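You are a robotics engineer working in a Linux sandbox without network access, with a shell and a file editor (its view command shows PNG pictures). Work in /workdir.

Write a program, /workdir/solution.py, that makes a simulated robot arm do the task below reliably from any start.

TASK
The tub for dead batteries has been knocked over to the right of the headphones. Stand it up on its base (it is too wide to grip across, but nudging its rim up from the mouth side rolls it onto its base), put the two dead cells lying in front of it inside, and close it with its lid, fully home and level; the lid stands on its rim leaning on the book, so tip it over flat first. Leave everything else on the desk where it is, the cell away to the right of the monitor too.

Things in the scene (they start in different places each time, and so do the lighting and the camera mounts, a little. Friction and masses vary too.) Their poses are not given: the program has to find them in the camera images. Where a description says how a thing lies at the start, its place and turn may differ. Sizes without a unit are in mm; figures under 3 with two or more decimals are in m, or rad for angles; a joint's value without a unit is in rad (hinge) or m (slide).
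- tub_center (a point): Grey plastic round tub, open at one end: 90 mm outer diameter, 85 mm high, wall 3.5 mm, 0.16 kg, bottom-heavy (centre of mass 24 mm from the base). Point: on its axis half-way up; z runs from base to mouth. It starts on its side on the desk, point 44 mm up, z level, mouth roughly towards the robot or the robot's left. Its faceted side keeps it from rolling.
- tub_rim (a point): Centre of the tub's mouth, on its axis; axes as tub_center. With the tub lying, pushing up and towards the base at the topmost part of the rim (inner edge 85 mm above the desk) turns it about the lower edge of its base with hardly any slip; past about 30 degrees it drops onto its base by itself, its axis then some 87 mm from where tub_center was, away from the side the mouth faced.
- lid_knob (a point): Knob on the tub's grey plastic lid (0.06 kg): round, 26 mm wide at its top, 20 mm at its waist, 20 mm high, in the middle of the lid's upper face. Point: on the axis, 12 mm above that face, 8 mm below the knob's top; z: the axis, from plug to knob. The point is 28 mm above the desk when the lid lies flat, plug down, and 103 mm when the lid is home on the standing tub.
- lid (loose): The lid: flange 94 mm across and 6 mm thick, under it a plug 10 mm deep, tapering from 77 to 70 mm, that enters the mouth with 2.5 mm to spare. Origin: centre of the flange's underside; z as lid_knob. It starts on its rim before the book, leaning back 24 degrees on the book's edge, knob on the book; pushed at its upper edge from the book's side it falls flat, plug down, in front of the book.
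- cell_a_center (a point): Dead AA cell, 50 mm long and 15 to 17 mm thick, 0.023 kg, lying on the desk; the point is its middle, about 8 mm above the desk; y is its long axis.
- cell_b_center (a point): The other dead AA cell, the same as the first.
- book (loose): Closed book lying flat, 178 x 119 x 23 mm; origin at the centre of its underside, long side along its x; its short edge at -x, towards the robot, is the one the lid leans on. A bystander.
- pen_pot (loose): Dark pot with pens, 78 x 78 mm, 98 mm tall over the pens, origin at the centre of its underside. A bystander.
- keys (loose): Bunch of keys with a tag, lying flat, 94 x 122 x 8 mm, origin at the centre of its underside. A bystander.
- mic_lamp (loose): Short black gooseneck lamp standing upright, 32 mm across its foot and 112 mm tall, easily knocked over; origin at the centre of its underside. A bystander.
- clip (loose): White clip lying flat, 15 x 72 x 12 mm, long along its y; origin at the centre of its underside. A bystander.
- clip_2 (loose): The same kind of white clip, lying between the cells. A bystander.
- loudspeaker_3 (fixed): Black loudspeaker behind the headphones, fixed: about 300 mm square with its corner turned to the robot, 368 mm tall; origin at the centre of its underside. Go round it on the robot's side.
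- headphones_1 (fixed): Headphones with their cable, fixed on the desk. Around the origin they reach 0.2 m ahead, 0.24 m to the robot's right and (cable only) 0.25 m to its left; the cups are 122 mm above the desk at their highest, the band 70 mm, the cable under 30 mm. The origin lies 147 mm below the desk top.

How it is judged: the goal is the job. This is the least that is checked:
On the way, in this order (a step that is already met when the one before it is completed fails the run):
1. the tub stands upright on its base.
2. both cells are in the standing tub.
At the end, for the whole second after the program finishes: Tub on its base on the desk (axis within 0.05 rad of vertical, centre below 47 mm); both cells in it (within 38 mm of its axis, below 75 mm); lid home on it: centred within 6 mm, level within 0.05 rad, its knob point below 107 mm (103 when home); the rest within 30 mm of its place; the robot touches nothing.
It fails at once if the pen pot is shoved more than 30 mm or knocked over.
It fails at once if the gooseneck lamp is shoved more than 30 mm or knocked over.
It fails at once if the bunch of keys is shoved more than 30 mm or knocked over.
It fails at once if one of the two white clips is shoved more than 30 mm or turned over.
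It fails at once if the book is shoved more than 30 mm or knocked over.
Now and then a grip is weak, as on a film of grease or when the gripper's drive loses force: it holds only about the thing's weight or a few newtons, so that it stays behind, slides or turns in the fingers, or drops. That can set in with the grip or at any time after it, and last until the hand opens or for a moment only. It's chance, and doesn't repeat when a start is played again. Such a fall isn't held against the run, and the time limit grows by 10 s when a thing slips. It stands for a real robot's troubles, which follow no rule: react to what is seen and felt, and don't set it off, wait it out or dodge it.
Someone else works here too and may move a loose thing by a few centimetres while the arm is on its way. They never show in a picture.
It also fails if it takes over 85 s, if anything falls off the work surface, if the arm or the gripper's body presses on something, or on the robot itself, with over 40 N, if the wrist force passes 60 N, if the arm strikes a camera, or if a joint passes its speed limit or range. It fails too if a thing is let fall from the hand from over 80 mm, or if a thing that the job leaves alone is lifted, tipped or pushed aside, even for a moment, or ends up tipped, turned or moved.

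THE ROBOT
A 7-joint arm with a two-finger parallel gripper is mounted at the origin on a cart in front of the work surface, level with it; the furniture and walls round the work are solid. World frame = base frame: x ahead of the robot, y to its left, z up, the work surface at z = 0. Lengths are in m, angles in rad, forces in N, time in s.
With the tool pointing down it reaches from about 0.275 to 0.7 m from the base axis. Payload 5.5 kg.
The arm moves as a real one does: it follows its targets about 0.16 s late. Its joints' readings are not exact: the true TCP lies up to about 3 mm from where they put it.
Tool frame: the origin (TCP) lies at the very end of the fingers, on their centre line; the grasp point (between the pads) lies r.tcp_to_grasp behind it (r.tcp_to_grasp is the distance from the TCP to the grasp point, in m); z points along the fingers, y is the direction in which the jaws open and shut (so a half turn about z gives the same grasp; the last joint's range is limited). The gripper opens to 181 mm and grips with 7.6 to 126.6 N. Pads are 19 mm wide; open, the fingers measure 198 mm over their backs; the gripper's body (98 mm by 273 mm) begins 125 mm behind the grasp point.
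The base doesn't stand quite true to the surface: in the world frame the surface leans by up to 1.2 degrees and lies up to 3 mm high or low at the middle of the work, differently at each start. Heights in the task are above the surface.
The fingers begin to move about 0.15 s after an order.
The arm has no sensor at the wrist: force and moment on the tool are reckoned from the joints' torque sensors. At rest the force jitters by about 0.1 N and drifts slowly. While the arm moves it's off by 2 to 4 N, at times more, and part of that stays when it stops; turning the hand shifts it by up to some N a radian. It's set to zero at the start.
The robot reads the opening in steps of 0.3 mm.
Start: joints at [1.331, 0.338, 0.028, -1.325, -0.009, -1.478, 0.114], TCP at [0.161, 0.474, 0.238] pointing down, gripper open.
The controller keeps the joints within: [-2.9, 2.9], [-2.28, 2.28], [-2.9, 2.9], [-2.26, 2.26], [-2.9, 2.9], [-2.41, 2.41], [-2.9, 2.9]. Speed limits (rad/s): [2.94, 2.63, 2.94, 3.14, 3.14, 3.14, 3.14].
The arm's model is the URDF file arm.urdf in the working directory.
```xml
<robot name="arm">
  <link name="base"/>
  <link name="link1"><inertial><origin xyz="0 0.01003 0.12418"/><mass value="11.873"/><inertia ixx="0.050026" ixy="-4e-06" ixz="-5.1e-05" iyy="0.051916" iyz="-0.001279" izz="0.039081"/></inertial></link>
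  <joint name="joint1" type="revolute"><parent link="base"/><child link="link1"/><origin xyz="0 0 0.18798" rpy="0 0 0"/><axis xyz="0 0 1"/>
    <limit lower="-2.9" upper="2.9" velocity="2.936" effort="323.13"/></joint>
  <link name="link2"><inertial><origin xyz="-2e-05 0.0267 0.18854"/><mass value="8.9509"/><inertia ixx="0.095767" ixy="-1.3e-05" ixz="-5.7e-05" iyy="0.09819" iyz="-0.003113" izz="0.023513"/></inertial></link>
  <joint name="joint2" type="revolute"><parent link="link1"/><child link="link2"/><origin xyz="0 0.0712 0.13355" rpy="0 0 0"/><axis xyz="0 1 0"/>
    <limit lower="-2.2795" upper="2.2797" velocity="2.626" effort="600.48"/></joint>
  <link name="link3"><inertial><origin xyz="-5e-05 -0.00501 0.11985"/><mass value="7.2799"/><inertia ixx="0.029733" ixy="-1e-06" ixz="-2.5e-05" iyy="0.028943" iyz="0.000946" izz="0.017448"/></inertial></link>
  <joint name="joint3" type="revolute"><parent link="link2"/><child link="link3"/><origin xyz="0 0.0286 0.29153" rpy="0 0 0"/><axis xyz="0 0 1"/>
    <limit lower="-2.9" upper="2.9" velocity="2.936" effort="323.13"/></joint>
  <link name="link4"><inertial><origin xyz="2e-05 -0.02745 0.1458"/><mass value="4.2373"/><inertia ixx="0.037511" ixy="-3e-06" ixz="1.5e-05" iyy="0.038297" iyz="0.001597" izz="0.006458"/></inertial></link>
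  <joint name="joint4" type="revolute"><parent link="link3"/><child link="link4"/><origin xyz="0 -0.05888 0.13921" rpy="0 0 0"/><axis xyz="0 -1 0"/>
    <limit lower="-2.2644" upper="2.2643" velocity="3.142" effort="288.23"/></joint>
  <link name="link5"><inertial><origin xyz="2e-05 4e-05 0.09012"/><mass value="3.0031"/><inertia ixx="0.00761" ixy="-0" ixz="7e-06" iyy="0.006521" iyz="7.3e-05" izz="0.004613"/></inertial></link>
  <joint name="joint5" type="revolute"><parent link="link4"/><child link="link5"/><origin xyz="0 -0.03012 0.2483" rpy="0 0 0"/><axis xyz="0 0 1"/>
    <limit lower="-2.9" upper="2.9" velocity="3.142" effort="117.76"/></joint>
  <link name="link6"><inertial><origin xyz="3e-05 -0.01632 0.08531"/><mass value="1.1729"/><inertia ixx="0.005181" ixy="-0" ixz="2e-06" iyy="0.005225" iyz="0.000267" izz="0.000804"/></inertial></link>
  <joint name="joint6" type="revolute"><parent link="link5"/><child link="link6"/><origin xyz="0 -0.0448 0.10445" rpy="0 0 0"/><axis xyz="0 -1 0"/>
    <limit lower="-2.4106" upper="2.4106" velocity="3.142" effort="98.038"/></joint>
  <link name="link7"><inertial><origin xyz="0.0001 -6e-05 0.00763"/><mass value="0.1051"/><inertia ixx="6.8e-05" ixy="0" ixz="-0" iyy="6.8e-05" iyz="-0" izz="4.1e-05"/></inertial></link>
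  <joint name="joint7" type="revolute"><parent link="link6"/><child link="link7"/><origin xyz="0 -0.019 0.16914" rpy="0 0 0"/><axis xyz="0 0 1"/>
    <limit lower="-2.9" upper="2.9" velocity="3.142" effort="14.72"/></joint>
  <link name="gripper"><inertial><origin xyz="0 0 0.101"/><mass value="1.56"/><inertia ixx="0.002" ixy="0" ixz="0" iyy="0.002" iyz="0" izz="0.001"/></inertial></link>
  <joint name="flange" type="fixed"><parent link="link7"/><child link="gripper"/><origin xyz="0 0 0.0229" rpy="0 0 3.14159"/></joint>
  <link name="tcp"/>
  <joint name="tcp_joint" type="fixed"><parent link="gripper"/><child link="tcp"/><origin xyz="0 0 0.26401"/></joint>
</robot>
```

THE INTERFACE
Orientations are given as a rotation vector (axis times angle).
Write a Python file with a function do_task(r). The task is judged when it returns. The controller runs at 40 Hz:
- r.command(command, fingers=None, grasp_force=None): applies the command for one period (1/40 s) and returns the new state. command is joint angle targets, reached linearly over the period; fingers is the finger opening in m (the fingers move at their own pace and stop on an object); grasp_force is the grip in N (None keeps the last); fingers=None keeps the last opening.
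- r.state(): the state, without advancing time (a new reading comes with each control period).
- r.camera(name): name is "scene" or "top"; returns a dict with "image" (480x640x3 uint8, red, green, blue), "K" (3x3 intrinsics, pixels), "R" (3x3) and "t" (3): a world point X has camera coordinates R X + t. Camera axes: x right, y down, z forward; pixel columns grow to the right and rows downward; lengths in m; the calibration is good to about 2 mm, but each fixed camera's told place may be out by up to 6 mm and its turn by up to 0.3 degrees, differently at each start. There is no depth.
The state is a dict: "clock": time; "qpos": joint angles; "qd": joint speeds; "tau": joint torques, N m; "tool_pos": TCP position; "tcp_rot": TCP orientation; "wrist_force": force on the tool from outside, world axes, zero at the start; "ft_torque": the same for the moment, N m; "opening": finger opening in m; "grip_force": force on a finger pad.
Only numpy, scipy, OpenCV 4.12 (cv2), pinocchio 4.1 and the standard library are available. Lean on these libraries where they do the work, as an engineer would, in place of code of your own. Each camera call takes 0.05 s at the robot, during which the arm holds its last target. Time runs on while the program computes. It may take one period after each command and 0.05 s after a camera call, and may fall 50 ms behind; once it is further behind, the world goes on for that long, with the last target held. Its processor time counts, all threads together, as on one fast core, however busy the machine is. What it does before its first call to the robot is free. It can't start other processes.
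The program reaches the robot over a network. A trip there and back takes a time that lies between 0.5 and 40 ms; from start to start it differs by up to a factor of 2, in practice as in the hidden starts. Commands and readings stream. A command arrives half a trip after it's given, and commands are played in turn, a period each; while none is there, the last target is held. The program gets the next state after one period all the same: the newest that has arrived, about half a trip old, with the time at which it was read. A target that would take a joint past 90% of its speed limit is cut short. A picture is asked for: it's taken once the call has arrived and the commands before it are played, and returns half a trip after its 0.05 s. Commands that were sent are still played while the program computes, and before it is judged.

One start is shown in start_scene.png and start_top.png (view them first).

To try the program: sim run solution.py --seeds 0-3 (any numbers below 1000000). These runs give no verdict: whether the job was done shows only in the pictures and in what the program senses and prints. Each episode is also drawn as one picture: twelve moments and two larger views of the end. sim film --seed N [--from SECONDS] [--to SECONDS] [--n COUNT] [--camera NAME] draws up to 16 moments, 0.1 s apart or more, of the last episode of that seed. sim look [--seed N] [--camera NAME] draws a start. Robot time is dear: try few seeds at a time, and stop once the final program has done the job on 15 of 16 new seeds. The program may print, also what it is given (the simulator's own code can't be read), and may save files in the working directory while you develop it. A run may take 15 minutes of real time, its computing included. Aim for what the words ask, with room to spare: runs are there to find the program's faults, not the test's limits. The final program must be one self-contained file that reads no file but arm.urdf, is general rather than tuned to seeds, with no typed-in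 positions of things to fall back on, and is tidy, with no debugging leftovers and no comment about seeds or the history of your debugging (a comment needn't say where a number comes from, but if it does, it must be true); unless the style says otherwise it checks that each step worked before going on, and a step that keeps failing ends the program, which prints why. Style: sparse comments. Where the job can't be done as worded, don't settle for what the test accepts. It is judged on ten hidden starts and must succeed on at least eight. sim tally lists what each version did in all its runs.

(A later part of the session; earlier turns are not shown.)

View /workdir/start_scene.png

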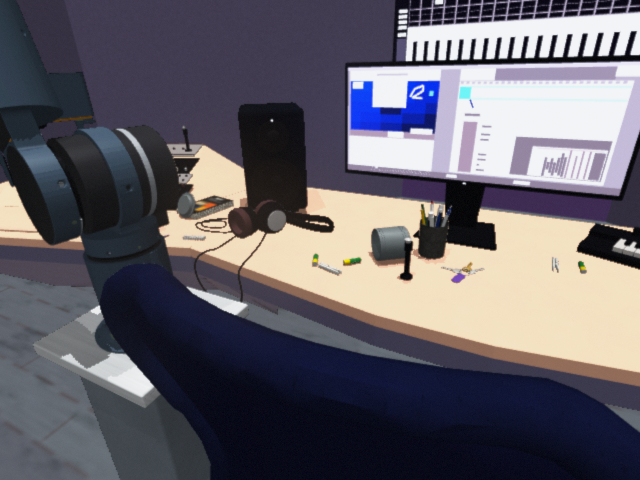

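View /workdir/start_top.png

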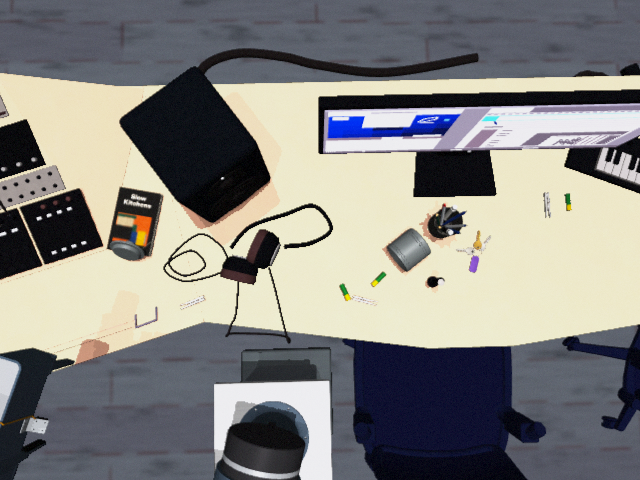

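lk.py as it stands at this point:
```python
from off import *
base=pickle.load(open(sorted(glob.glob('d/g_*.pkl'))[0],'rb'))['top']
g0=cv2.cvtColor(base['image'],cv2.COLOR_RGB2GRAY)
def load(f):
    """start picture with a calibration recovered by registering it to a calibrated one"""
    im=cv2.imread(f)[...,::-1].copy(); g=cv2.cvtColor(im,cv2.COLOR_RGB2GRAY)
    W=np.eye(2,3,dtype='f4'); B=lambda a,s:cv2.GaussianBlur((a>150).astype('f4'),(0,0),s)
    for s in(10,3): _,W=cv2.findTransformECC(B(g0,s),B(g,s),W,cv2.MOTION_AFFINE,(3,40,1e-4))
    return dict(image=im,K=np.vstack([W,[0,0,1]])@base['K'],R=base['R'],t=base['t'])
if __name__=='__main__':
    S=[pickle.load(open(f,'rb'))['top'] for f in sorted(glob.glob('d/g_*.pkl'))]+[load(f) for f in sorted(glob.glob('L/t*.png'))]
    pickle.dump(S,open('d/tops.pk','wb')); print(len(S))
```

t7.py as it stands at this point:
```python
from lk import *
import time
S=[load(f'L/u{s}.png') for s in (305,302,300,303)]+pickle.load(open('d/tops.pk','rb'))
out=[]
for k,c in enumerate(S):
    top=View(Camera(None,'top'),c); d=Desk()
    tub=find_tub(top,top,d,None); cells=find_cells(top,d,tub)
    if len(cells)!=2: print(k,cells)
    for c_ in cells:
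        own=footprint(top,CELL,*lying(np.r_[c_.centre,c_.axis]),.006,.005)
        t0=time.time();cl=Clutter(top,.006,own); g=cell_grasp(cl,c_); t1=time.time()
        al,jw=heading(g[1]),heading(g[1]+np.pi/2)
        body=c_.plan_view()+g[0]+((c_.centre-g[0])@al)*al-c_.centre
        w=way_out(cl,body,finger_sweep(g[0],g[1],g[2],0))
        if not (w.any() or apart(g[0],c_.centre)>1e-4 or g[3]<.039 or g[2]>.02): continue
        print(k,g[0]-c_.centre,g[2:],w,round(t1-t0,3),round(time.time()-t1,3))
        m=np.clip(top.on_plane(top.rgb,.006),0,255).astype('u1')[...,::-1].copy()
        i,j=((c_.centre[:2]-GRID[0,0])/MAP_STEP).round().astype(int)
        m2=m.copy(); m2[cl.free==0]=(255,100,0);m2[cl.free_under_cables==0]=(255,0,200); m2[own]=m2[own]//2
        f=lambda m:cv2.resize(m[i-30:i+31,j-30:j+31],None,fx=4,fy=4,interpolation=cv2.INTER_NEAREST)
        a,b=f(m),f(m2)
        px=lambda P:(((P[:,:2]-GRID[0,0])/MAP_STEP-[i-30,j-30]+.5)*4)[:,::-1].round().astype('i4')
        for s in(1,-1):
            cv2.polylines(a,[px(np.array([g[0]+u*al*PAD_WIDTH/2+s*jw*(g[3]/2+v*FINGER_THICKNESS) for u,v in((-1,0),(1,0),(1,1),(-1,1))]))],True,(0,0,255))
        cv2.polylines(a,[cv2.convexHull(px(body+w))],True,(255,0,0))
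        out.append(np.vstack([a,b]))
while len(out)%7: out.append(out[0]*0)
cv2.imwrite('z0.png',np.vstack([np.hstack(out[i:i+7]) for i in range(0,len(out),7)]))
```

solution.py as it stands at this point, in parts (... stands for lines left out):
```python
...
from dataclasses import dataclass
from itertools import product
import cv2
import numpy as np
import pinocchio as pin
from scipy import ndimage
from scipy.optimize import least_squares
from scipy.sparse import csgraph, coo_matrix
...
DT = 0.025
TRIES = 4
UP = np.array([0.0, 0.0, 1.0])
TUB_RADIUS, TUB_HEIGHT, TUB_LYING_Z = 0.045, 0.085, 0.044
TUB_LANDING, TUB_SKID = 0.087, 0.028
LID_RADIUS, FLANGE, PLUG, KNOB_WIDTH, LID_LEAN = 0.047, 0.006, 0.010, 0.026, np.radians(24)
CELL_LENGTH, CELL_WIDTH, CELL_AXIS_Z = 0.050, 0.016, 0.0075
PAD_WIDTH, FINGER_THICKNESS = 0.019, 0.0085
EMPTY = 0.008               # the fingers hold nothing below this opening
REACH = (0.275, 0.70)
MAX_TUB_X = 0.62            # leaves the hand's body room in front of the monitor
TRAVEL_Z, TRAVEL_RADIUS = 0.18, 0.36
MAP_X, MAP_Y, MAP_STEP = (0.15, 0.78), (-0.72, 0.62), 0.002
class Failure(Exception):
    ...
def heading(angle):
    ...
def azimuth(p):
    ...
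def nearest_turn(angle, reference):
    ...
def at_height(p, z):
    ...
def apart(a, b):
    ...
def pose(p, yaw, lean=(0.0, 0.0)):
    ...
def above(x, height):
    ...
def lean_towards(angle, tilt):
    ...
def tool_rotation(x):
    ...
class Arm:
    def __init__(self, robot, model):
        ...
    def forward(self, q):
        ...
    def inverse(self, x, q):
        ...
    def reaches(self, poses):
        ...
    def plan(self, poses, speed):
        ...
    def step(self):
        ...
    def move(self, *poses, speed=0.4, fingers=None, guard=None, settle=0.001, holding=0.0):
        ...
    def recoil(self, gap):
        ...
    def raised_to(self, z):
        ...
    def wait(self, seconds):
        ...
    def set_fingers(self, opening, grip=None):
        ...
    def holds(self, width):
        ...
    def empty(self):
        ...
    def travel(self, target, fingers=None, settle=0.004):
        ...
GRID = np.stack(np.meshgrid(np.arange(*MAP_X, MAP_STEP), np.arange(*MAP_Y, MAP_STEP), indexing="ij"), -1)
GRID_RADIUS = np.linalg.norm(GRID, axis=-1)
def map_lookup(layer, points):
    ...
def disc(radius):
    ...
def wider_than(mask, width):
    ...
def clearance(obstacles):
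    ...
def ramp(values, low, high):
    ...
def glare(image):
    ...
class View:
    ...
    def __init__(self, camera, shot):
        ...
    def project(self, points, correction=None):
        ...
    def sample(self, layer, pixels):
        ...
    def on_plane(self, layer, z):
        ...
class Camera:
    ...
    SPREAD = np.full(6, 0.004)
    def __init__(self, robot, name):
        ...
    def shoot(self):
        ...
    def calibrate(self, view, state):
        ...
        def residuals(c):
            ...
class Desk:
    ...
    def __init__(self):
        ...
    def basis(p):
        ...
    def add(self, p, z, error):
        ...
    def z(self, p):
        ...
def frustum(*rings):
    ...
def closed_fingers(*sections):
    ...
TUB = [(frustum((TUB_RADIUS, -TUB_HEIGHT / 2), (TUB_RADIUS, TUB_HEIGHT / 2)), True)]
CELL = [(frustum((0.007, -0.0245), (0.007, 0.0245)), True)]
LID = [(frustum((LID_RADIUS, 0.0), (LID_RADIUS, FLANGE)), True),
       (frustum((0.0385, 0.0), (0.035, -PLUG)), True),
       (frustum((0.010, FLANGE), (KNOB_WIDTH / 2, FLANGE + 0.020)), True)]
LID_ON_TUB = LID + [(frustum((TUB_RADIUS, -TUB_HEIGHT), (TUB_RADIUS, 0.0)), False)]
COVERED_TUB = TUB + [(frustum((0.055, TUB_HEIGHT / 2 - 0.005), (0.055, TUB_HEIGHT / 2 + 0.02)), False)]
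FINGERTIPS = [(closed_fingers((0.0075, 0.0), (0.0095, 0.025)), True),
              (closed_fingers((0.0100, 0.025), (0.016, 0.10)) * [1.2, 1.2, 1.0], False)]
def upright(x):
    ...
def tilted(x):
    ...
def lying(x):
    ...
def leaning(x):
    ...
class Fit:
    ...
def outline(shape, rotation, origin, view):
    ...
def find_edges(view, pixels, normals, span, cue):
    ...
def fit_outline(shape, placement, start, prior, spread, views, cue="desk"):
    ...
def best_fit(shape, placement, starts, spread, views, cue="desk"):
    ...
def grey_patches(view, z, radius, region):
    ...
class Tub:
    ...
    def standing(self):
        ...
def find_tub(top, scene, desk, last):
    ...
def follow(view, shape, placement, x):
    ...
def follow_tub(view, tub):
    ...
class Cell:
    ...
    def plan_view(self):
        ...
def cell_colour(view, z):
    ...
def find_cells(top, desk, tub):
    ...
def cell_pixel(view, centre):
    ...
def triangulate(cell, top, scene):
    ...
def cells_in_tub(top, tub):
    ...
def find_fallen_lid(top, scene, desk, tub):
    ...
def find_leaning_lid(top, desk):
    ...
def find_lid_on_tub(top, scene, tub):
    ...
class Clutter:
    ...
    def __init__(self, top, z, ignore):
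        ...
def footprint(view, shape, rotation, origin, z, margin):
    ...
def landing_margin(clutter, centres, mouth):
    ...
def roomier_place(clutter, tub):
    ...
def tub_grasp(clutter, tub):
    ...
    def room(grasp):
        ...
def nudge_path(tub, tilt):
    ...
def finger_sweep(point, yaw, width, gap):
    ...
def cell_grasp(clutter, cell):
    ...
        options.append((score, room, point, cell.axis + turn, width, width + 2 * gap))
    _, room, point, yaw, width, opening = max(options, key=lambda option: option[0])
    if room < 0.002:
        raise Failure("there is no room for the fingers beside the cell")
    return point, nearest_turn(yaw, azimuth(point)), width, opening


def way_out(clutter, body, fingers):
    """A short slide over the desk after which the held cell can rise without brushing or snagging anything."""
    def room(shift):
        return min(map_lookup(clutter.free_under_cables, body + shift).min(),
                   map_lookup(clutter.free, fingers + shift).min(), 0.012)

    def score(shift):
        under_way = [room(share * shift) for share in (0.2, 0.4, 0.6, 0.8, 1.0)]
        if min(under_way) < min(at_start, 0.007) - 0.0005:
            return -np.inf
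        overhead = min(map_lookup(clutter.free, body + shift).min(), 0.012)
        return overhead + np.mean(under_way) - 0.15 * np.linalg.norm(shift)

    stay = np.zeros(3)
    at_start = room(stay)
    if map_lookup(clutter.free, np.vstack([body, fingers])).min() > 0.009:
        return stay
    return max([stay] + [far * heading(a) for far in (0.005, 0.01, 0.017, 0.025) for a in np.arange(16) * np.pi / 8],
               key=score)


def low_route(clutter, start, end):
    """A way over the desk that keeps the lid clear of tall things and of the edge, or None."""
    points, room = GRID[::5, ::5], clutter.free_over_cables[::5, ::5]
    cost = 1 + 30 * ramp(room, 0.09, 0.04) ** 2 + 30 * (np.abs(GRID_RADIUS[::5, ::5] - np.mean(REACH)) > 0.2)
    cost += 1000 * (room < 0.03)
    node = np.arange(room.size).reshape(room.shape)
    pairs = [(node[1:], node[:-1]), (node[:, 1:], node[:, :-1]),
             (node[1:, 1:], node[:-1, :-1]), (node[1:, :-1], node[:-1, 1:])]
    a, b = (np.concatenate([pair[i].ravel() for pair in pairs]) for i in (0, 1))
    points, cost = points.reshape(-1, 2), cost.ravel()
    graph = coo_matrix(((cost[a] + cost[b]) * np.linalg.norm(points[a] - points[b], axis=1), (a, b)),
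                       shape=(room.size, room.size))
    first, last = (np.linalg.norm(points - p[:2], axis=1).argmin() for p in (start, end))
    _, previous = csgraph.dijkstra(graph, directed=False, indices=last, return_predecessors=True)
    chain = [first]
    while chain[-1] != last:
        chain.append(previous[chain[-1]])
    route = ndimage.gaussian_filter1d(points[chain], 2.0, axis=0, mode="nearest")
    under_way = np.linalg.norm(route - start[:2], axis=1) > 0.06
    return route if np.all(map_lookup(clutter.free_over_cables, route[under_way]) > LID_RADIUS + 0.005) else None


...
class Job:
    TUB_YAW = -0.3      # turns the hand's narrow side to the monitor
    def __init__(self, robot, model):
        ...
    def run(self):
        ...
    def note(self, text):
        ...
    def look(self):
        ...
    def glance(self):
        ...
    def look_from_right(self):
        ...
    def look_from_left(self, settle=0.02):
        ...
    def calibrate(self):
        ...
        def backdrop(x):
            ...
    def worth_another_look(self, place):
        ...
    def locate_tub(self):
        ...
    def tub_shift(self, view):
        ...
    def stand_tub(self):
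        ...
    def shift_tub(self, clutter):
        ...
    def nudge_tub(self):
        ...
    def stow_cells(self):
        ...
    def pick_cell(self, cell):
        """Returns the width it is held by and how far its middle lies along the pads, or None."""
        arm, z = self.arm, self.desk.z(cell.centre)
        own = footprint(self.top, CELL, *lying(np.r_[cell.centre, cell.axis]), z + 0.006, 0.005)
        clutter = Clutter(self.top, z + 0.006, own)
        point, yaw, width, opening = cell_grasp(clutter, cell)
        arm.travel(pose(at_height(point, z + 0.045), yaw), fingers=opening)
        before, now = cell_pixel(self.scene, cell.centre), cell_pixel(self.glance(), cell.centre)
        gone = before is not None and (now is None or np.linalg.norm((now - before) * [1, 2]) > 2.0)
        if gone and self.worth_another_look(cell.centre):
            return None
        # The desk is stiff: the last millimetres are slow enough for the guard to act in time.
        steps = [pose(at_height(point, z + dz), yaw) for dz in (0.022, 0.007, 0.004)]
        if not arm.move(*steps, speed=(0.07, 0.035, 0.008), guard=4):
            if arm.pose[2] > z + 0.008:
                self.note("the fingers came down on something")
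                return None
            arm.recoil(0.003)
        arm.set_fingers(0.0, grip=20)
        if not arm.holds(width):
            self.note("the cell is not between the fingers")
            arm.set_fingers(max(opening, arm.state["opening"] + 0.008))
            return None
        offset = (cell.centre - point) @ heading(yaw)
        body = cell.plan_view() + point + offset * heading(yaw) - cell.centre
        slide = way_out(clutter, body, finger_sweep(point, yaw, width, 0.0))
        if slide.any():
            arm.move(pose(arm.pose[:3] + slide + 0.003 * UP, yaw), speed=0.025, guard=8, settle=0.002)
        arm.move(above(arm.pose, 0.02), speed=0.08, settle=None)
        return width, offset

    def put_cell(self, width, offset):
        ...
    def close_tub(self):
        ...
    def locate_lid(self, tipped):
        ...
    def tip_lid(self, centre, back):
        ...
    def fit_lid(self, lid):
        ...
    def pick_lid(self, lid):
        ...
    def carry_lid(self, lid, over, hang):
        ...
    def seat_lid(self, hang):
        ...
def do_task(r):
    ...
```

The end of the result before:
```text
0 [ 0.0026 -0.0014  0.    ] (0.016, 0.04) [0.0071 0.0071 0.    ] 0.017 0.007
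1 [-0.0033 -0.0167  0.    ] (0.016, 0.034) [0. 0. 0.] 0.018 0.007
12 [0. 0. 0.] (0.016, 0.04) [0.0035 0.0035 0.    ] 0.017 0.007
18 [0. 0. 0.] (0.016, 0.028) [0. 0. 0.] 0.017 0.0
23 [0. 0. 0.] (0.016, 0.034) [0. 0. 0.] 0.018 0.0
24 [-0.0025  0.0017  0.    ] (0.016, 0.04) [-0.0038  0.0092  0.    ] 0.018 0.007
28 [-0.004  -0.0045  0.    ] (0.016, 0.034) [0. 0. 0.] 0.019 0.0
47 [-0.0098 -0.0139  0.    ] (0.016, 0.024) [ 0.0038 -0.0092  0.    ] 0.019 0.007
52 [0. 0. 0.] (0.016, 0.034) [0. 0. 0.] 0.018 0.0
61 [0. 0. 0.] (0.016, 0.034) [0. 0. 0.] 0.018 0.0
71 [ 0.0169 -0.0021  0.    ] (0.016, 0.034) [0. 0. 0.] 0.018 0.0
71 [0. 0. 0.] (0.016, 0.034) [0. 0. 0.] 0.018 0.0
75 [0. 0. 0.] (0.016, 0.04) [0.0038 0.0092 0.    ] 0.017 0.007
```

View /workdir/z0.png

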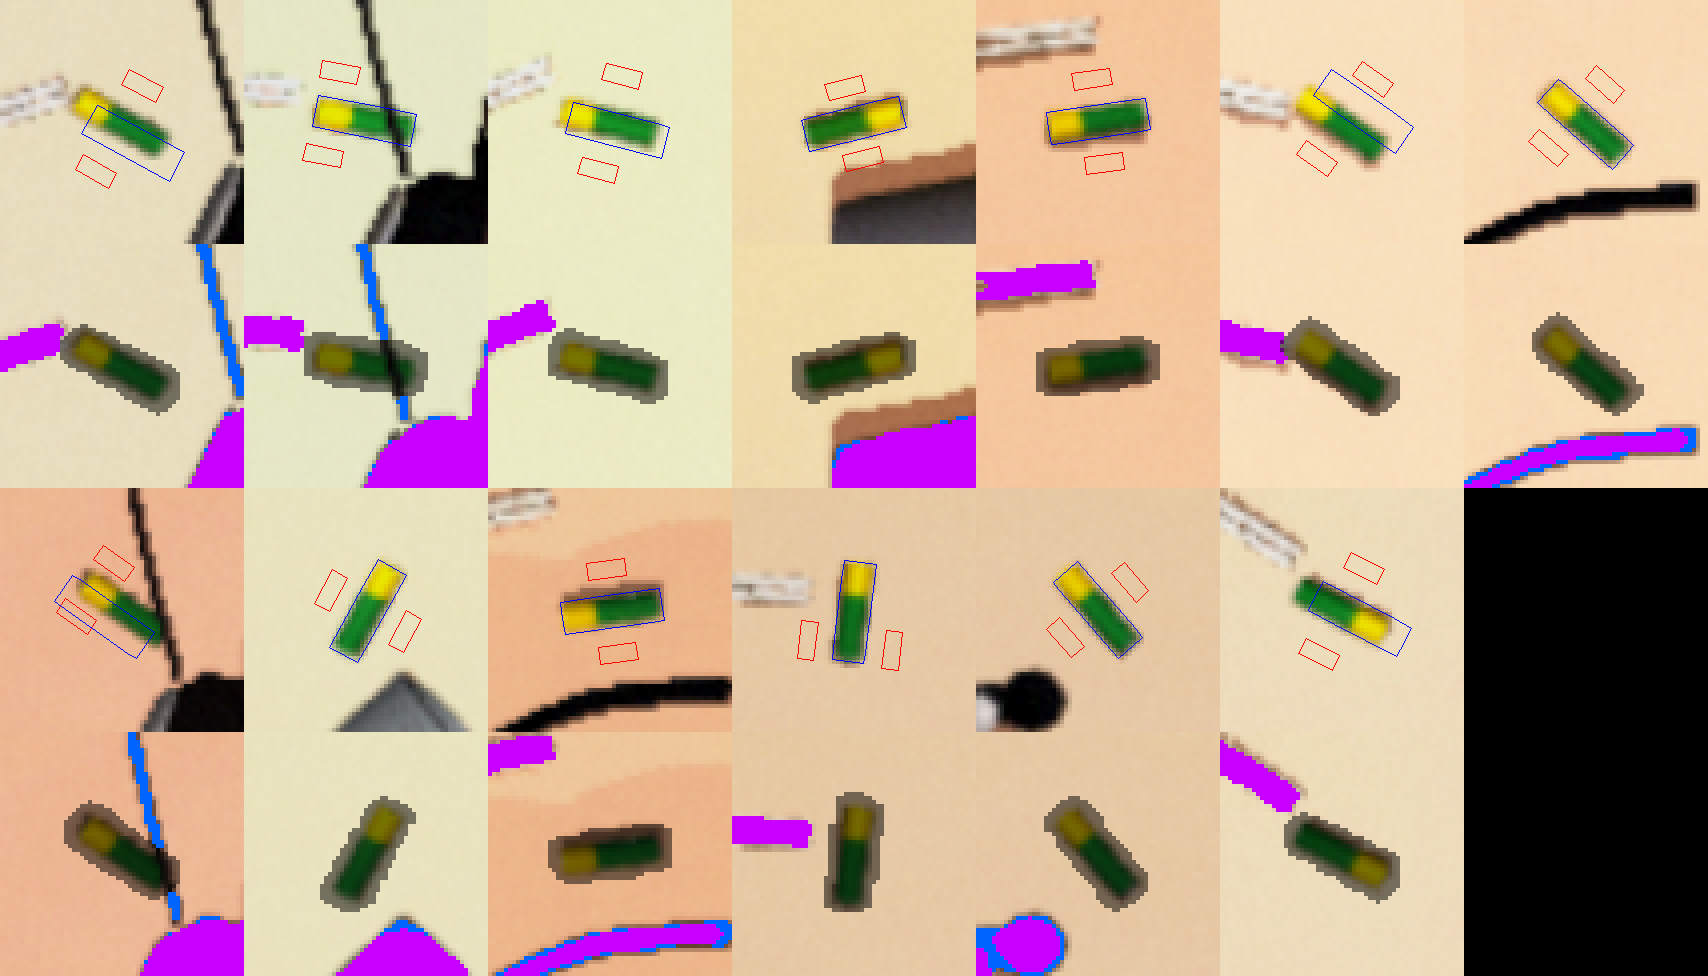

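```bash
cd /workdir && sed -i 's/return overhead + np.mean(under_way)/return 2 * overhead + np.mean(under_way)/' solution.py && python3 t7.py && python3 t6.py | tail -30; awk 'length>120' solution.py
```

```text
0 [ 0.0026 -0.0014  0.    ] (0.016, 0.04) [0.0071 0.0071 0.    ] 0.018 0.008
1 [-0.0033 -0.0167  0.    ] (0.016, 0.034) [0. 0. 0.] 0.018 0.007
12 [0. 0. 0.] (0.016, 0.04) [0.0035 0.0035 0.    ] 0.018 0.007
18 [0. 0. 0.] (0.016, 0.028) [0. 0. 0.] 0.019 0.0
23 [0. 0. 0.] (0.016, 0.034) [0. 0. 0.] 0.019 0.0
24 [-0.0025  0.0017  0.    ] (0.016, 0.04) [-0.0038  0.0092  0.    ] 0.018 0.008
28 [-0.004  -0.0045  0.    ] (0.016, 0.034) [0. 0. 0.] 0.018 0.0
47 [-0.0098 -0.0139  0.    ] (0.016, 0.024) [ 0.0038 -0.0092  0.    ] 0.018 0.008
52 [0. 0. 0.] (0.016, 0.034) [0. 0. 0.] 0.02 0.0
61 [0. 0. 0.] (0.016, 0.034) [0. 0. 0.] 0.018 0.0
71 [ 0.0169 -0.0021  0.    ] (0.016, 0.034) [0. 0. 0.] 0.021 0.001
71 [0. 0. 0.] (0.016, 0.034) [0. 0. 0.] 0.019 0.0
75 [0. 0. 0.] (0.016, 0.04) [0.0038 0.0092 0.    ] 0.019 0.008
14 cell [0. 0. 0.] (0.016, 0.028)
19 0.73 [ 0.5168  0.3948  0.0454 -0.3345] 1 None 0.98 Tub(centre=array([ 0.5413, -0.4013,  0.0378]), mouth=np.float64(2.0686133876981696)) 2
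19 cell [0. 0. 0.] (0.016, 0.034)
20 cell [-0.0025  0.0017  0.    ] (0.016, 0.04)
24 cell [-0.004  -0.0045  0.    ] (0.016, 0.034)
28 grasp (0.0, 1.5707963267948966) Tub(centre=array([ 0.4662, -0.2386,  0.0503]), mouth=np.float64(3.2260630527980947))
36 grasp (0.0, 1.5707963267948966) Tub(centre=array([ 0.5343, -0.3877,  0.0455]), mouth=np.float64(3.249377535312589))
38 grasp (-0.025, 0.0) Tub(centre=array([ 0.3806, -0.3305,  0.048 ]), mouth=np.float64(3.0322156228749835))
43 cell [-0.0098 -0.0139  0.    ] (0.016, 0.024)
44 grasp (0.012, 0.0) Tub(centre=array([ 0.4491, -0.3666,  0.0411]), mouth=np.float64(2.085388173758903))
48 cell [0. 0. 0.] (0.016, 0.034)
57 cell [0. 0. 0.] (0.016, 0.034)
59 grasp (-0.025, 0.0) Tub(centre=array([ 0.4032, -0.3989,  0.049 ]), mouth=np.float64(2.849981716299961))
60 grasp (0.0, 1.5707963267948966) Tub(centre=array([ 0.4406, -0.3423,  0.0477]), mouth=np.float64(2.6984762149211043))
64 grasp (0.0, 0.0) Tub(centre=array([ 0.4608, -0.3465,  0.0415]), mouth=np.float64(1.8932360510955633))
67 cell [ 0.0169 -0.0021  0.    ] (0.016, 0.034)
67 cell [0. 0. 0.] (0.016, 0.034)
71 grasp (0.0, 0.0) Tub(centre=array([ 0.4596, -0.3958,  0.0438]), mouth=np.float64(2.5221222761642714))
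73 0.35 None 1 None 0.97 Tub(centre=array([ 0.4264, -0.2138,  0.0382]), mouth=np.float64(3.184184564866884)) 2
49
```

```bash
cd /workdir && cat > e.py <<'E'
s=open('solution.py').read()
def rep(a,b):
    global s
    assert s.count(a)==1,(s.count(a),a); s=s.replace(a,b)
i,j=s.index('def way_out('),s.index('def low_route(')
s=s[:i]+'''def way_out(clutter, body, fingers):
    """Short slides over the desk, if needed, after which the held cell can rise without touching anything."""
    def room(layer, points, shifts):
        return np.minimum(map_lookup(layer, points + shifts[..., None, :]).min(axis=-1), 0.012)

    if map_lookup(clutter.free, np.vstack([body, fingers])).min() > 0.009:
        return []
    ways = [heading(a) for a in np.arange(12) * np.pi / 6]
    routes = np.array([(first * a, first * a + second * b) for a, b in product(ways, ways)
                       for first, second in ((0.004, 0.005), (0.008, 0.008), (0.008, 0.018)) if a @ b > -0.1])
    shifts = np.concatenate([np.linspace(0, routes[:, 0], 3), np.linspace(routes[:, 0], routes[:, 1], 4)[1:]])
    under_way = np.minimum(room(clutter.free_under_cables, body, shifts), room(clutter.free, fingers, shifts))
    overhead = room(clutter.free, body, shifts[[0, -1]])
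    gain = (2 * (overhead[1] - overhead[0]) + under_way.mean(axis=0) - under_way[0]
            - 0.15 * np.linalg.norm(routes[:, 1], axis=1))
    gain[under_way.min(axis=0) < np.minimum(under_way[0], 0.007) - 0.0005] = 0.0
    return list(routes[gain.argmax()]) if gain.max() > 0.0 else []


'''+s[j:]
rep('''        slide = way_out(clutter, body, finger_sweep(point, yaw, width, 0.0))
        if slide.any():
            arm.move(pose(arm.pose[:3] + slide + 0.003 * UP, yaw), speed=0.025, guard=8, settle=0.002)
''','''        if slides := way_out(clutter, body, finger_sweep(point, yaw, width, 0.0)):
            arm.move(*(pose(arm.pose[:3] + slide + 0.003 * UP, yaw) for slide in slides),
                     speed=0.025, guard=8, settle=0.002)
''')
open('solution.py','w').write(s)
E
python3 e.py && sed -i 's/w=way_out(cl,body,finger_sweep(g\[0\],g\[1\],g\[2\],0))/W=way_out(cl,body,finger_sweep(g[0],g[1],g[2],0)); w=W[-1] if W else np.zeros(3)/; s/g\[2:\],w,round/g[2:],W,round/' t7.py && python3 t7.py
```

View /workdir/z0.png

```text
0 [ 0.0026 -0.0014  0.    ] (0.016, 0.04) [array([0.0035, 0.002 , 0.    ]), array([0.001 , 0.0063, 0.    ])] 0.018 0.006
1 [-0.0033 -0.0167  0.    ] (0.016, 0.034) [] 0.019 0.006
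12 [0. 0. 0.] (0.016, 0.04) [array([0.0035, 0.002 , 0.    ]), array([0.001 , 0.0063, 0.    ])] 0.017 0.007
18 [0. 0. 0.] (0.016, 0.028) [] 0.018 0.0
23 [0. 0. 0.] (0.016, 0.034) [] 0.017 0.0
24 [-0.0025  0.0017  0.    ] (0.016, 0.04) [array([0.   , 0.008, 0.   ]), array([0.008, 0.008, 0.   ])] 0.017 0.007
28 [-0.004  -0.0045  0.    ] (0.016, 0.034) [] 0.018 0.0
47 [-0.0098 -0.0139  0.    ] (0.016, 0.024) [array([-0.   , -0.004,  0.   ]), array([ 0.0025, -0.0083,  0.    ])] 0.018 0.007
52 [0. 0. 0.] (0.016, 0.034) [] 0.017 0.0
61 [0. 0. 0.] (0.016, 0.034) [] 0.018 0.0
71 [ 0.0169 -0.0021  0.    ] (0.016, 0.034) [] 0.018 0.0
71 [0. 0. 0.] (0.016, 0.034) [] 0.018 0.0
75 [0. 0. 0.] (0.016, 0.04) [array([0.002 , 0.0035, 0.    ]), array([0.0063, 0.001 , 0.    ])] 0.018 0.007
```

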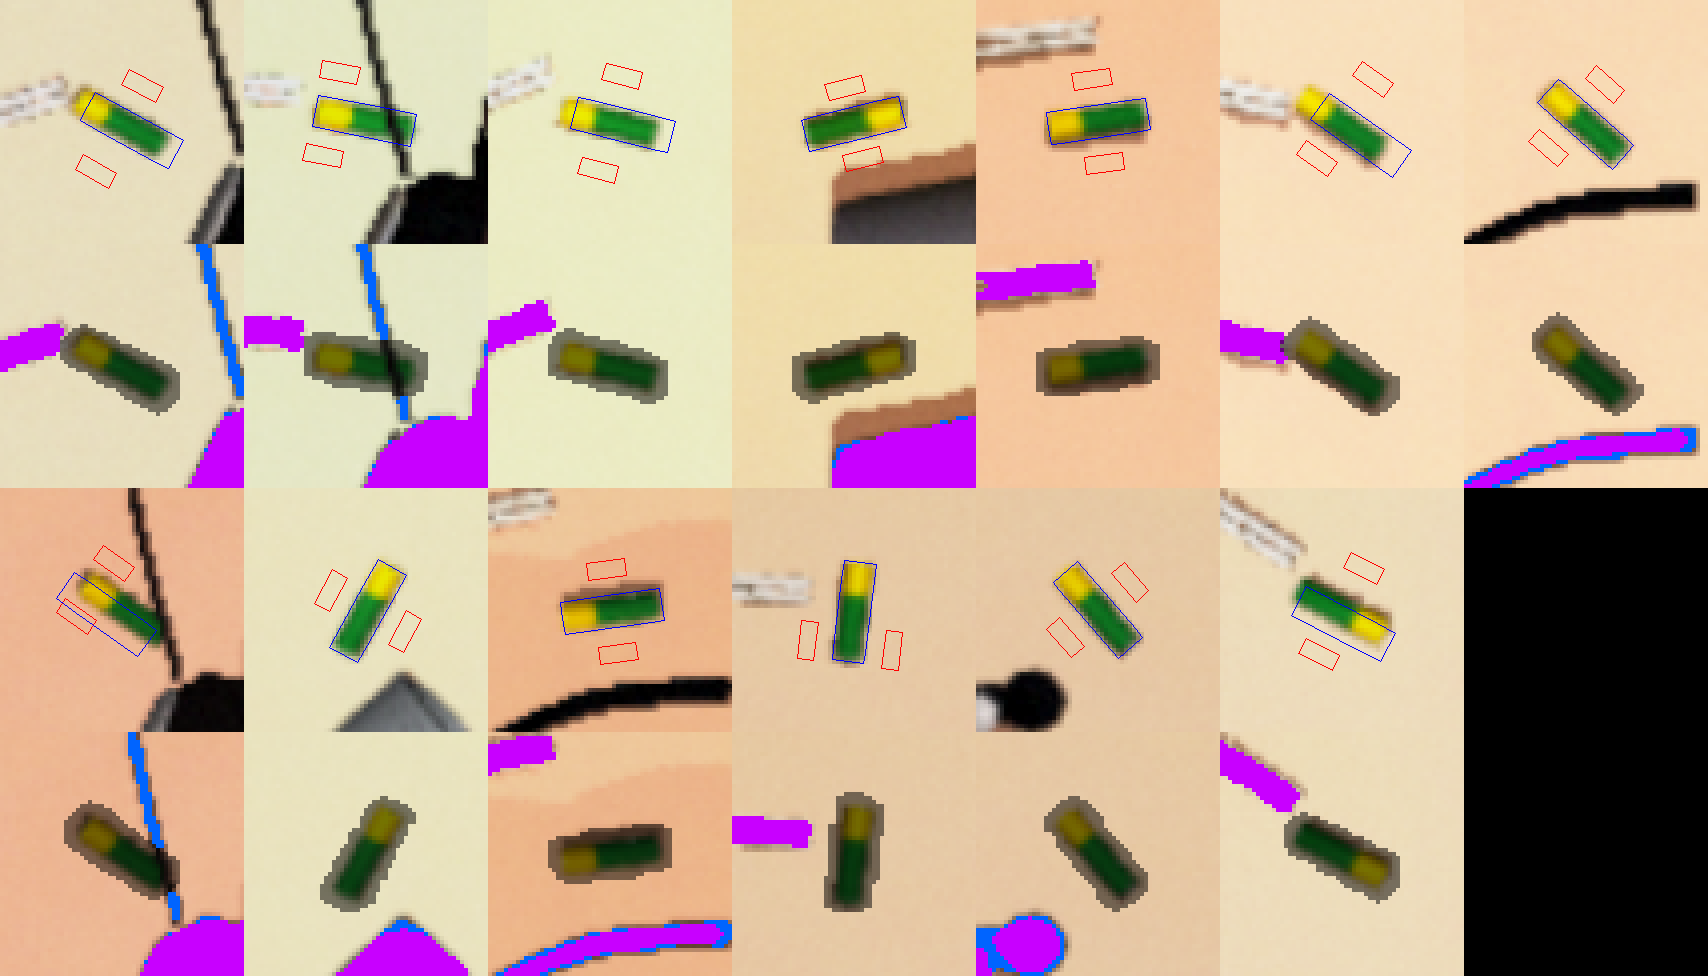

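```bash
cd /workdir && python3 - <<'E'
s=open('solution.py').read()
s=s.replace('''    routes = np.array([(first * a, first * a + second * b) for a, b in product(ways, ways)
                       for first, second in ((0.004, 0.005), (0.008, 0.008), (0.008, 0.018)) if a @ b > -0.1])
''','''    legs = (0.005, 0.005), (0.008, 0.008), (0.008, 0.018), (0.012, 0.024)
    routes = np.array([(first * a, first * a + second * b)
                       for a, b, (first, second) in product(ways, ways, legs) if a @ b > -0.1])
''').replace("[..., None, :]).min(axis=-1), 0.012)","[..., None, :]).min(axis=-1), 0.014)")
open('solution.py','w').write(s)
E
python3 t7.py | grep array
```

```text
0 [ 0.0026 -0.0014  0.    ] (0.016, 0.04) [array([0.004 , 0.0069, 0.    ]), array([-0.0029,  0.0109,  0.    ])] 0.018 0.009
12 [0. 0. 0.] (0.016, 0.04) [array([0.0043, 0.0025, 0.    ]), array([0.0018, 0.0068, 0.    ])] 0.018 0.009
24 [-0.0025  0.0017  0.    ] (0.016, 0.04) [array([0.   , 0.008, 0.   ]), array([-0.008,  0.008,  0.   ])] 0.019 0.009
47 [-0.0098 -0.0139  0.    ] (0.016, 0.024) [array([-0.   , -0.008,  0.   ]), array([ 0.004 , -0.0149,  0.    ])] 0.019 0.009
75 [0. 0. 0.] (0.016, 0.04) [array([0.004 , 0.0069, 0.    ]), array([-0.0029,  0.0109,  0.    ])] 0.018 0.009
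```

```bash
cd /workdir && cat > t8.py <<'E'
from lk import *
top=View(Camera(None,'top'),load('L/u302.png')); d=Desk()
tub=find_tub(top,top,d,None); c_=find_cells(top,d,tub)[0]
own=footprint(top,CELL,*lying(np.r_[c_.centre,c_.axis]),.006,.005); cl=Clutter(top,.006,own); g=cell_grasp(cl,c_)
body=c_.plan_view(); f=finger_sweep(g[0],g[1],g[2],0)
np.set_printoptions(linewidth=200)
for lay,p in((cl.free_under_cables,body),(cl.free,f),(cl.free,body)):
    print(np.array([[round(1000*map_lookup(lay,p+[x,y,0]).min()) for y in np.arange(-30,7,3)/1e3] for x in np.arange(-6,31,3)/1e3]))
E
python3 t8.py
```

```text
[[ 0  0  0  0  0  0  0  0  1  4  7 10 13]
 [ 0  0  0  0  0  0  0  0  2  4  7 10 13]
 [ 0  0  0  0  0  0  0  0  2  5  8 11 13]
 [ 1  0  0  0  0  0  0  0  2  5  8 11 14]
 [ 4  3  2  2  1  1  0  1  3  6  9 11 11]
 [ 7  6  5  5  4  4  3  4  5  7 10  9  8]
 [10  9  8  8  7  7  6  7  8  9  7  6  5]
 [13 12 11 11 10 10  9 10  8  6  5  3  2]
 [16 15 14 14 13 11  9  8  6  4  2  1  0]
 [19 17 15 13 11  9  6  5  4  2  0  0  0]
 [18 15 13 11  8  6  4  3  2  0  0  0  0]
 [17 14 11  9  6  4  2  1  0  0  0  0  0]
 [15 12 10  7  4  2  0  0  0  0  0  0  0]]
[[ 0  0  0  0  0  0  0  0  1  4  7  7  4]
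 [ 0  0  0  0  0  0  0  0  1  4  7  8  5]
 [ 0  0  0  0  0  0  0  0  1  4  7  8  5]
 [ 0  0  0  0  0  0  0  0  1  4  7  8  6]
 [ 0  0  0  0  0  0  0  0  1  4  7 10  7]
 [ 0  0  0  0  0  0  0  0  2  5  8 11  8]
 [ 1  1  0  0  0  0  0  0  2  5  8 11 10]
 [ 4  4  3  3  2  1  1  2  4  6  9 12 13]
 [ 7  7  6  5  5  4  4  4  6  8 10 13 15]
 [10  9  9  8  8  7  7  7  8 10 12 14 16]
 [13 12 12 11 10 10 10 10 11 12 14 16 15]
 [16 15 15 14 13 13 13 13 14 15 16 15 13]
 [19 18 18 17 16 16 16 16 17 17 17 14 11]]
[[ 0  0  0  0  0  0  0  0  1  1  2  0  1]
 [ 0  0  0  0  0  0  0  0  2  4  4  3  3]
 [ 0  0  0  0  0  0  0  0  2  4  5  5  5]
 [ 1  0  0  0  0  0  0  0  2  1  2  2  3]
 [ 4  3  2  2  1  1  0  1  0  0  0  0  0]
 [ 7  6  5  5  4  4  3  4  2  0  1  0  0]
 [10  9  8  8  7  7  5  3  0  0  1  0  0]
 [13 12 11 11 10  7  4  2  0  0  0  0  0]
 [16 15 14 13 10  7  5  3  0  1  0  0  0]
 [19 17 15 12  9  6  3  1  0  1  0  0  0]
 [18 15 13 11  8  5  3  2  0  0  0  0  0]
 [16 14 11  9  6  4  2  0  0  0  0  0  0]
 [14 12 10  7  4  2  0  0  0  0  0  0  0]]
```

```bash
cd /workdir && awk 'length>120' solution.py; sim run solution.py --seeds 305 ; sim tally | tail -1; sim run solution.py --seeds 300,302; sim tally | tail -1
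```

```text
seed 305: ran (55.93 s, 0.38 s of it while the program computed)
  peaks (forces smoothed over 0.04 s; joint_speed as a share of its limit): {'wrist_N': 22.53, 'joint_speed': 0.6}; upsets: ['tub was moved 32 mm at 3.9 s']
  printed:
      5.1 s  no room for the tub to land: shifting it first
      7.4 s  something has been moved: looking again
     14.2 s  the tub stands
     33.8 s  both cells are in the tub
     33.8 s  the lid is leaning on the book
     38.7 s  the lid is on the desk
     54.5 s  the lid is home
seed 305 drawn, picture: /workdir/pics/film_51_305.png
1 run
version 17, solution.py as it stands: 1 runs, on seeds 305; peak wrist force 22 N, highest fall 10 mm, largest shift of a thing to be left alone 0 mm
seed 300: ran (54.22 s, 0.21 s of it while the program computed)
  peaks (forces smoothed over 0.04 s; joint_speed as a share of its limit): {'wrist_N': 32.2, 'joint_speed': 0.6}; upsets: ['tub was moved 15 mm at 3.9 s']
  printed:
      6.7 s  something has been moved: looking again
     13.5 s  the tub stands
     32.1 s  both cells are in the tub
     32.1 s  the lid is leaning on the book
     37.2 s  the lid is on the desk
     52.8 s  the lid is home
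seed 302: ran (45.03 s, 0.3 s of it while the program computed)
  peaks (forces smoothed over 0.04 s; joint_speed as a share of its limit): {'wrist_N': 25.71, 'joint_speed': 0.6}; upsets: ['tub was moved 35 mm at 4.2 s']
  printed:
      5.1 s  no room for the tub to land: shifting it first
      7.4 s  something has been moved: looking again
      8.8 s  no room for the tub to land: shifting it first
     21.5 s  the tub stands
     25.7 s  the cell slipped from the fingers
     31.4 s  the cell slipped from the fingers
     37.0 s  the cell slipped from the fingers
     42.2 s  the cell slipped from the fingers
    Stopped: there is no room for the fingers beside the cell.
seed 300 drawn, picture: /workdir/pics/film_53_300.png
seed 302 drawn, picture: /workdir/pics/film_53_302.png
2 run
version 17, solution.py as it stands: 3 runs, on seeds 300,302,305; peak wrist force 32 N, highest fall 14 mm, largest shift of a thing to be left alone 0 mm
```

```bash
cd /workdir && cat > e.py <<'E'
s=open('solution.py').read()
def rep(a,b):
    global s
    assert s.count(a)==1,(s.count(a),a); s=s.replace(a,b)
i,j=s.index('def way_out('),s.index('    route = ndimage.gaussian_filter1d(points[chain]')
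s=s[:i]+'''def cheapest_route(cost, first, end_cost):
    """Flat indices of the way through a grid of costs that is cheapest with the cost of ending there."""
    node, edges = np.arange(cost.size).reshape(cost.shape), []
    for step in product((-1, 0, 1), repeat=cost.ndim):
        if step > (0,) * cost.ndim:
            a, b = (node[tuple(slice(max(0, k * s), n + min(0, k * s)) for s, n in zip(step, cost.shape))].ravel()
                    for k in (1, -1))
            edges.append((a, b, (cost.flat[a] + cost.flat[b]) / 2 * np.linalg.norm(step)))
    a, b, weights = (np.concatenate(column) for column in zip(*edges))
    graph = coo_matrix((weights, (a, b)), shape=(cost.size, cost.size))
    total, previous = csgraph.dijkstra(graph, directed=False, indices=first, return_predecessors=True)
    chain = [np.argmin(total + end_cost.ravel())]
    while chain[-1] != first:
        chain.append(previous[chain[-1]])
    return chain[::-1]


def way_out(clutter, point, body, fingers):
    """Slides and turns about the grasp point, if needed, after which the cell can rise without touching anything."""
    if map_lookup(clutter.free, np.vstack([body, fingers])).min() > 0.009:
        return []
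    slides, turns = np.linspace(-0.03, 0.03, 21), np.radians(np.linspace(-60, 60, 13))
    moves = np.stack(np.meshgrid(slides, slides, [0.0], turns, indexing="ij"), -1)[:, :, 0]

    def room(layer, points):
        turned = np.array([(points - point) @ pin.exp3(turn * UP).T for turn in turns])
        return map_lookup(layer, point + turned + moves[..., None, :3]).min(axis=-1)

    beside_fingers = room(clutter.free, fingers)
    sliding = np.minimum(room(clutter.free_under_cables, body), beside_fingers)
    rising = np.minimum(room(clutter.free, body), beside_fingers)
    cost = 1 + 40 * ramp(sliding, 0.009, 0.002) ** 2 + 1000 * (sliding < 0.002)
    chain = cheapest_route(cost, cost.size // 2, 300 * ramp(rising, 0.015, 0.004) ** 2)
    return list(moves.reshape(-1, 4)[chain[1:]])


def low_route(clutter, start, end):
    """A way over the desk that keeps the lid clear of tall things and of the edge, or None."""
    points, room = GRID[::5, ::5].reshape(-1, 2), clutter.free_over_cables[::5, ::5]
    cost = 1 + 30 * ramp(room, 0.09, 0.04) ** 2 + 30 * (np.abs(GRID_RADIUS[::5, ::5] - np.mean(REACH)) > 0.2)
    cost += 1000 * (room < 0.03)
    from_start, from_end = (np.linalg.norm(points - p[:2], axis=1) for p in (start, end))
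    chain = cheapest_route(cost, from_start.argmin(), np.where(from_end > from_end.min(), np.inf, 0.0))
'''+s[j:]
rep('''        if slides := way_out(clutter, body, finger_sweep(point, yaw, width, 0.0)):
            arm.move(*(pose(arm.pose[:3] + slide + 0.003 * UP, yaw) for slide in slides),
                     speed=0.025, guard=8, settle=0.002)
''','''        if moves := way_out(clutter, point, body, finger_sweep(point, yaw, width, 0.0)):
            arm.move(*(above(arm.pose, 0.002) + np.r_[move, 0.0, 0.0] for move in moves),
                     speed=0.025, guard=8, settle=0.002)
''')
open('solution.py','w').write(s)
t=open('t7.py').read()
t=t.replace("W=way_out(cl,body,finger_sweep(g[0],g[1],g[2],0)); w=W[-1] if W else np.zeros(3)","F=finger_sweep(g[0],g[1],g[2],0); W=way_out(cl,g[0],body,F); w=W[-1] if W else np.zeros(4)")
t=t.replace("g[2:],W,round","g[2:],len(W),w,round")
t=t.replace("        cv2.polylines(a,[cv2.convexHull(px(body+w))],True,(255,0,0))","""        for w in W[::3]+W[-1:]:
            for P,col in((body,(255,0,0)),(F,(0,140,255))): cv2.polylines(a,[cv2.convexHull(px((P-g[0])@pin.exp3(w[3]*UP).T+g[0]+w[:3]))],True,col)""").replace("if not (w.any() or apart(g[0],c_.centre)>1e-4 or g[3]<.039 or g[2]>.02)","if not W")
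open('t7.py','w').write(t)
E
python3 e.py && python3 t7.py; python3 t6.py | grep -c noroute;  awk 'length>120' solution.py
```

View /workdir/z0.png

```text
0 [ 0.0026 -0.0014  0.    ] (0.016, 0.04) 3 [0.    0.009 0.    0.   ] 0.018 0.03
1 [-0.0033 -0.0167  0.    ] (0.016, 0.034) 12 [ 0.03   -0.015   0.      1.0472] 0.018 0.03
12 [0. 0. 0.] (0.016, 0.04) 2 [0.003  0.     0.     0.3491] 0.018 0.03
24 [-0.0025  0.0017  0.    ] (0.016, 0.04) 3 [-0.003  0.009  0.     0.   ] 0.018 0.03
47 [-0.0098 -0.0139  0.    ] (0.016, 0.024) 3 [ 0.     -0.009   0.     -0.3491] 0.018 0.029
75 [0. 0. 0.] (0.016, 0.04) 2 [0.003 0.006 0.    0.   ] 0.018 0.03
0
```

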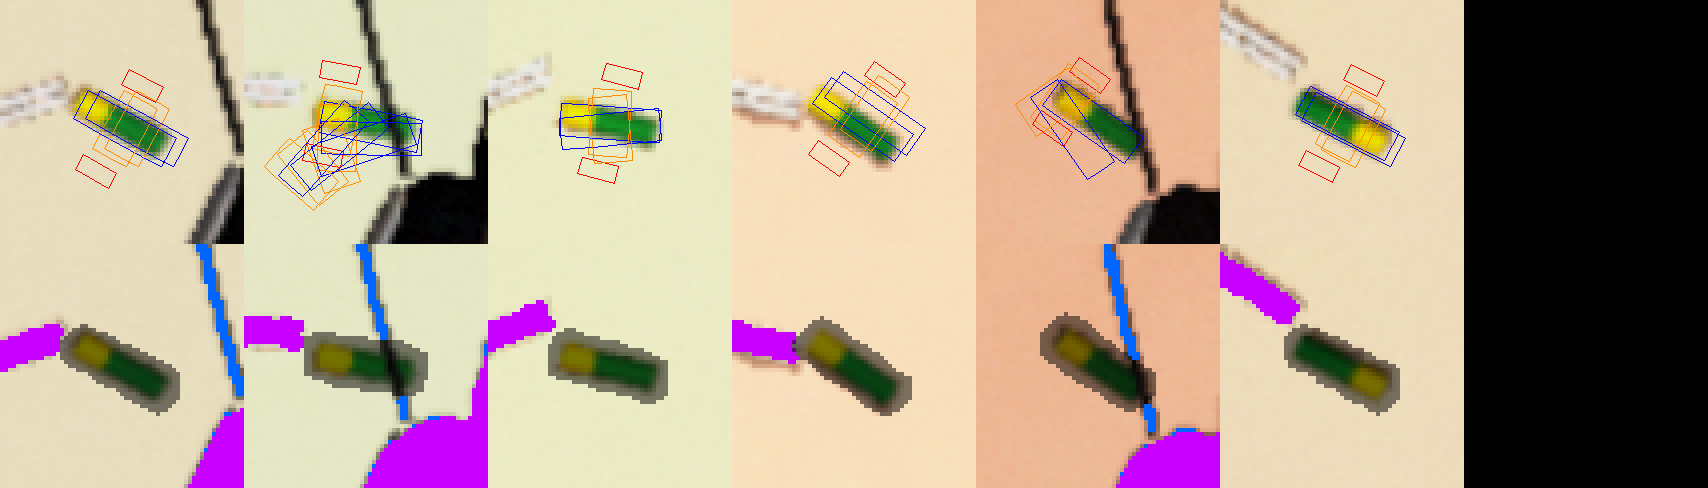

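```bash
cd /workdir && cat pk.py; cat solution.py wrap.txt > dev.py; sim run dev.py --seeds 300,302 | cut -c1-200; sim tally | tail -1; ls -t d | head -2
```

```text
import pickle,sys,numpy as np
np.set_printoptions(precision=1,suppress=True)
for f in sys.argv[1:]:
    log,shots=pickle.load(open(f,'rb')); F=np.array([s['wrist_force'] for _,_,s in log]); last=-9; print(f)
    for i in range(20,len(F)):
        d=F[i]-np.median(F[i-20:i],0)
        if np.linalg.norm(d)>9.5 and log[i][2]['clock']-last>1:
            last=log[i][2]['clock']; print('  %.1f'%last,log[i][2]['tool_pos']*1000,np.linalg.norm(F[i:i+30]-np.median(F[i-20:i],0),axis=1).max().round(),d,round(log[i][2]['opening']*1000))
seed 300: ran (55.07 s, 0.71 s of it while the program computed)
  peaks (forces smoothed over 0.04 s; joint_speed as a share of its limit): {'wrist_N': 15.07, 'joint_speed': 0.6}; upsets: ['tub was moved 15 mm at 3.9 s']
  printed:
       cal top True [ 0.3  1.9 -0.1  1.2 -0.1  0.6]
       cal top True [-1.9  2.5  6.7  0.8  1.7  2.6]
       cal scene True [-1.6  1.7  0.4  1.7  1.7 -0.2]
       desk [ 0.5152 -0.2787] -3.1 was 0.0
      6.8 s  something has been moved: looking again
       desk [ 0.5016 -0.2851] -3.2 was -2.7
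       desk [ 0.5899 -0.3581] -3.8 was -3.3
     13.6 s  the tub stands
       desk [ 0.3342 -0.3355] -3.4 was -3.1
       desk [ 0.4883 -0.1818] -1.5 was -2.6
       desk [ 0.5898 -0.3581] -3.7 was -3.4
     32.4 s  both cells are in the tub
     32.4 s  the lid is leaning on the book
       desk [ 0.5899 -0.3581] -3.7 was -3.5
     37.6 s  the lid is on the desk
     53.5 s  the lid is home
    d/r_24205448.pkl
seed 302: ran (62.95 s, 0.77 s of it while the program computed)
  peaks (forces smoothed over 0.04 s; joint_speed as a share of its limit): {'wrist_N': 18.87, 'joint_speed': 0.6}; upsets: ['tub was moved 35 mm at 4.2 s']
  printed:
       cal top True [ 3.5  4.   1.1  2.4 -2.5  1.4]
       cal top True [ 2.7  4.   3.5  0.5 -1.4  6.1]
       cal scene True [-1.4 -0.7 -0.  -0.7  1.3  0.2]
       desk [ 0.5104 -0.3782] -3.9 was 0.0
      5.1 s  no room for the tub to land: shifting it first
      7.5 s  something has been moved: looking again
       desk [ 0.4778 -0.3662] -4.2 was -3.4
      8.8 s  no room for the tub to land: shifting it first
       desk [ 0.4554 -0.3254] -4.2 was -3.6
       desk [ 0.5474 -0.3856] -3.8 was -4.1
     21.7 s  the tub stands
       desk [ 0.44   -0.0163] -0.7 was -2.1
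       desk [ 0.3568 -0.3869] -4.0 was -4.1
       desk [ 0.5474 -0.3856] -3.8 was -4.0
     40.5 s  both cells are in the tub
     40.5 s  the lid is leaning on the book
       desk [ 0.5473 -0.3857] -3.8 was -4.0
     45.7 s  the lid is on the desk
     61.4 s  the lid is home
    d/r_24215520.pkl
seed 300 drawn, picture: /workdir/pics/film_55_300.png
seed 302 drawn, picture: /workdir/pics/film_55_302.png
2 run
The program as it stands hasn't run.
r_24215520.pkl
r_24205448.pkl
```

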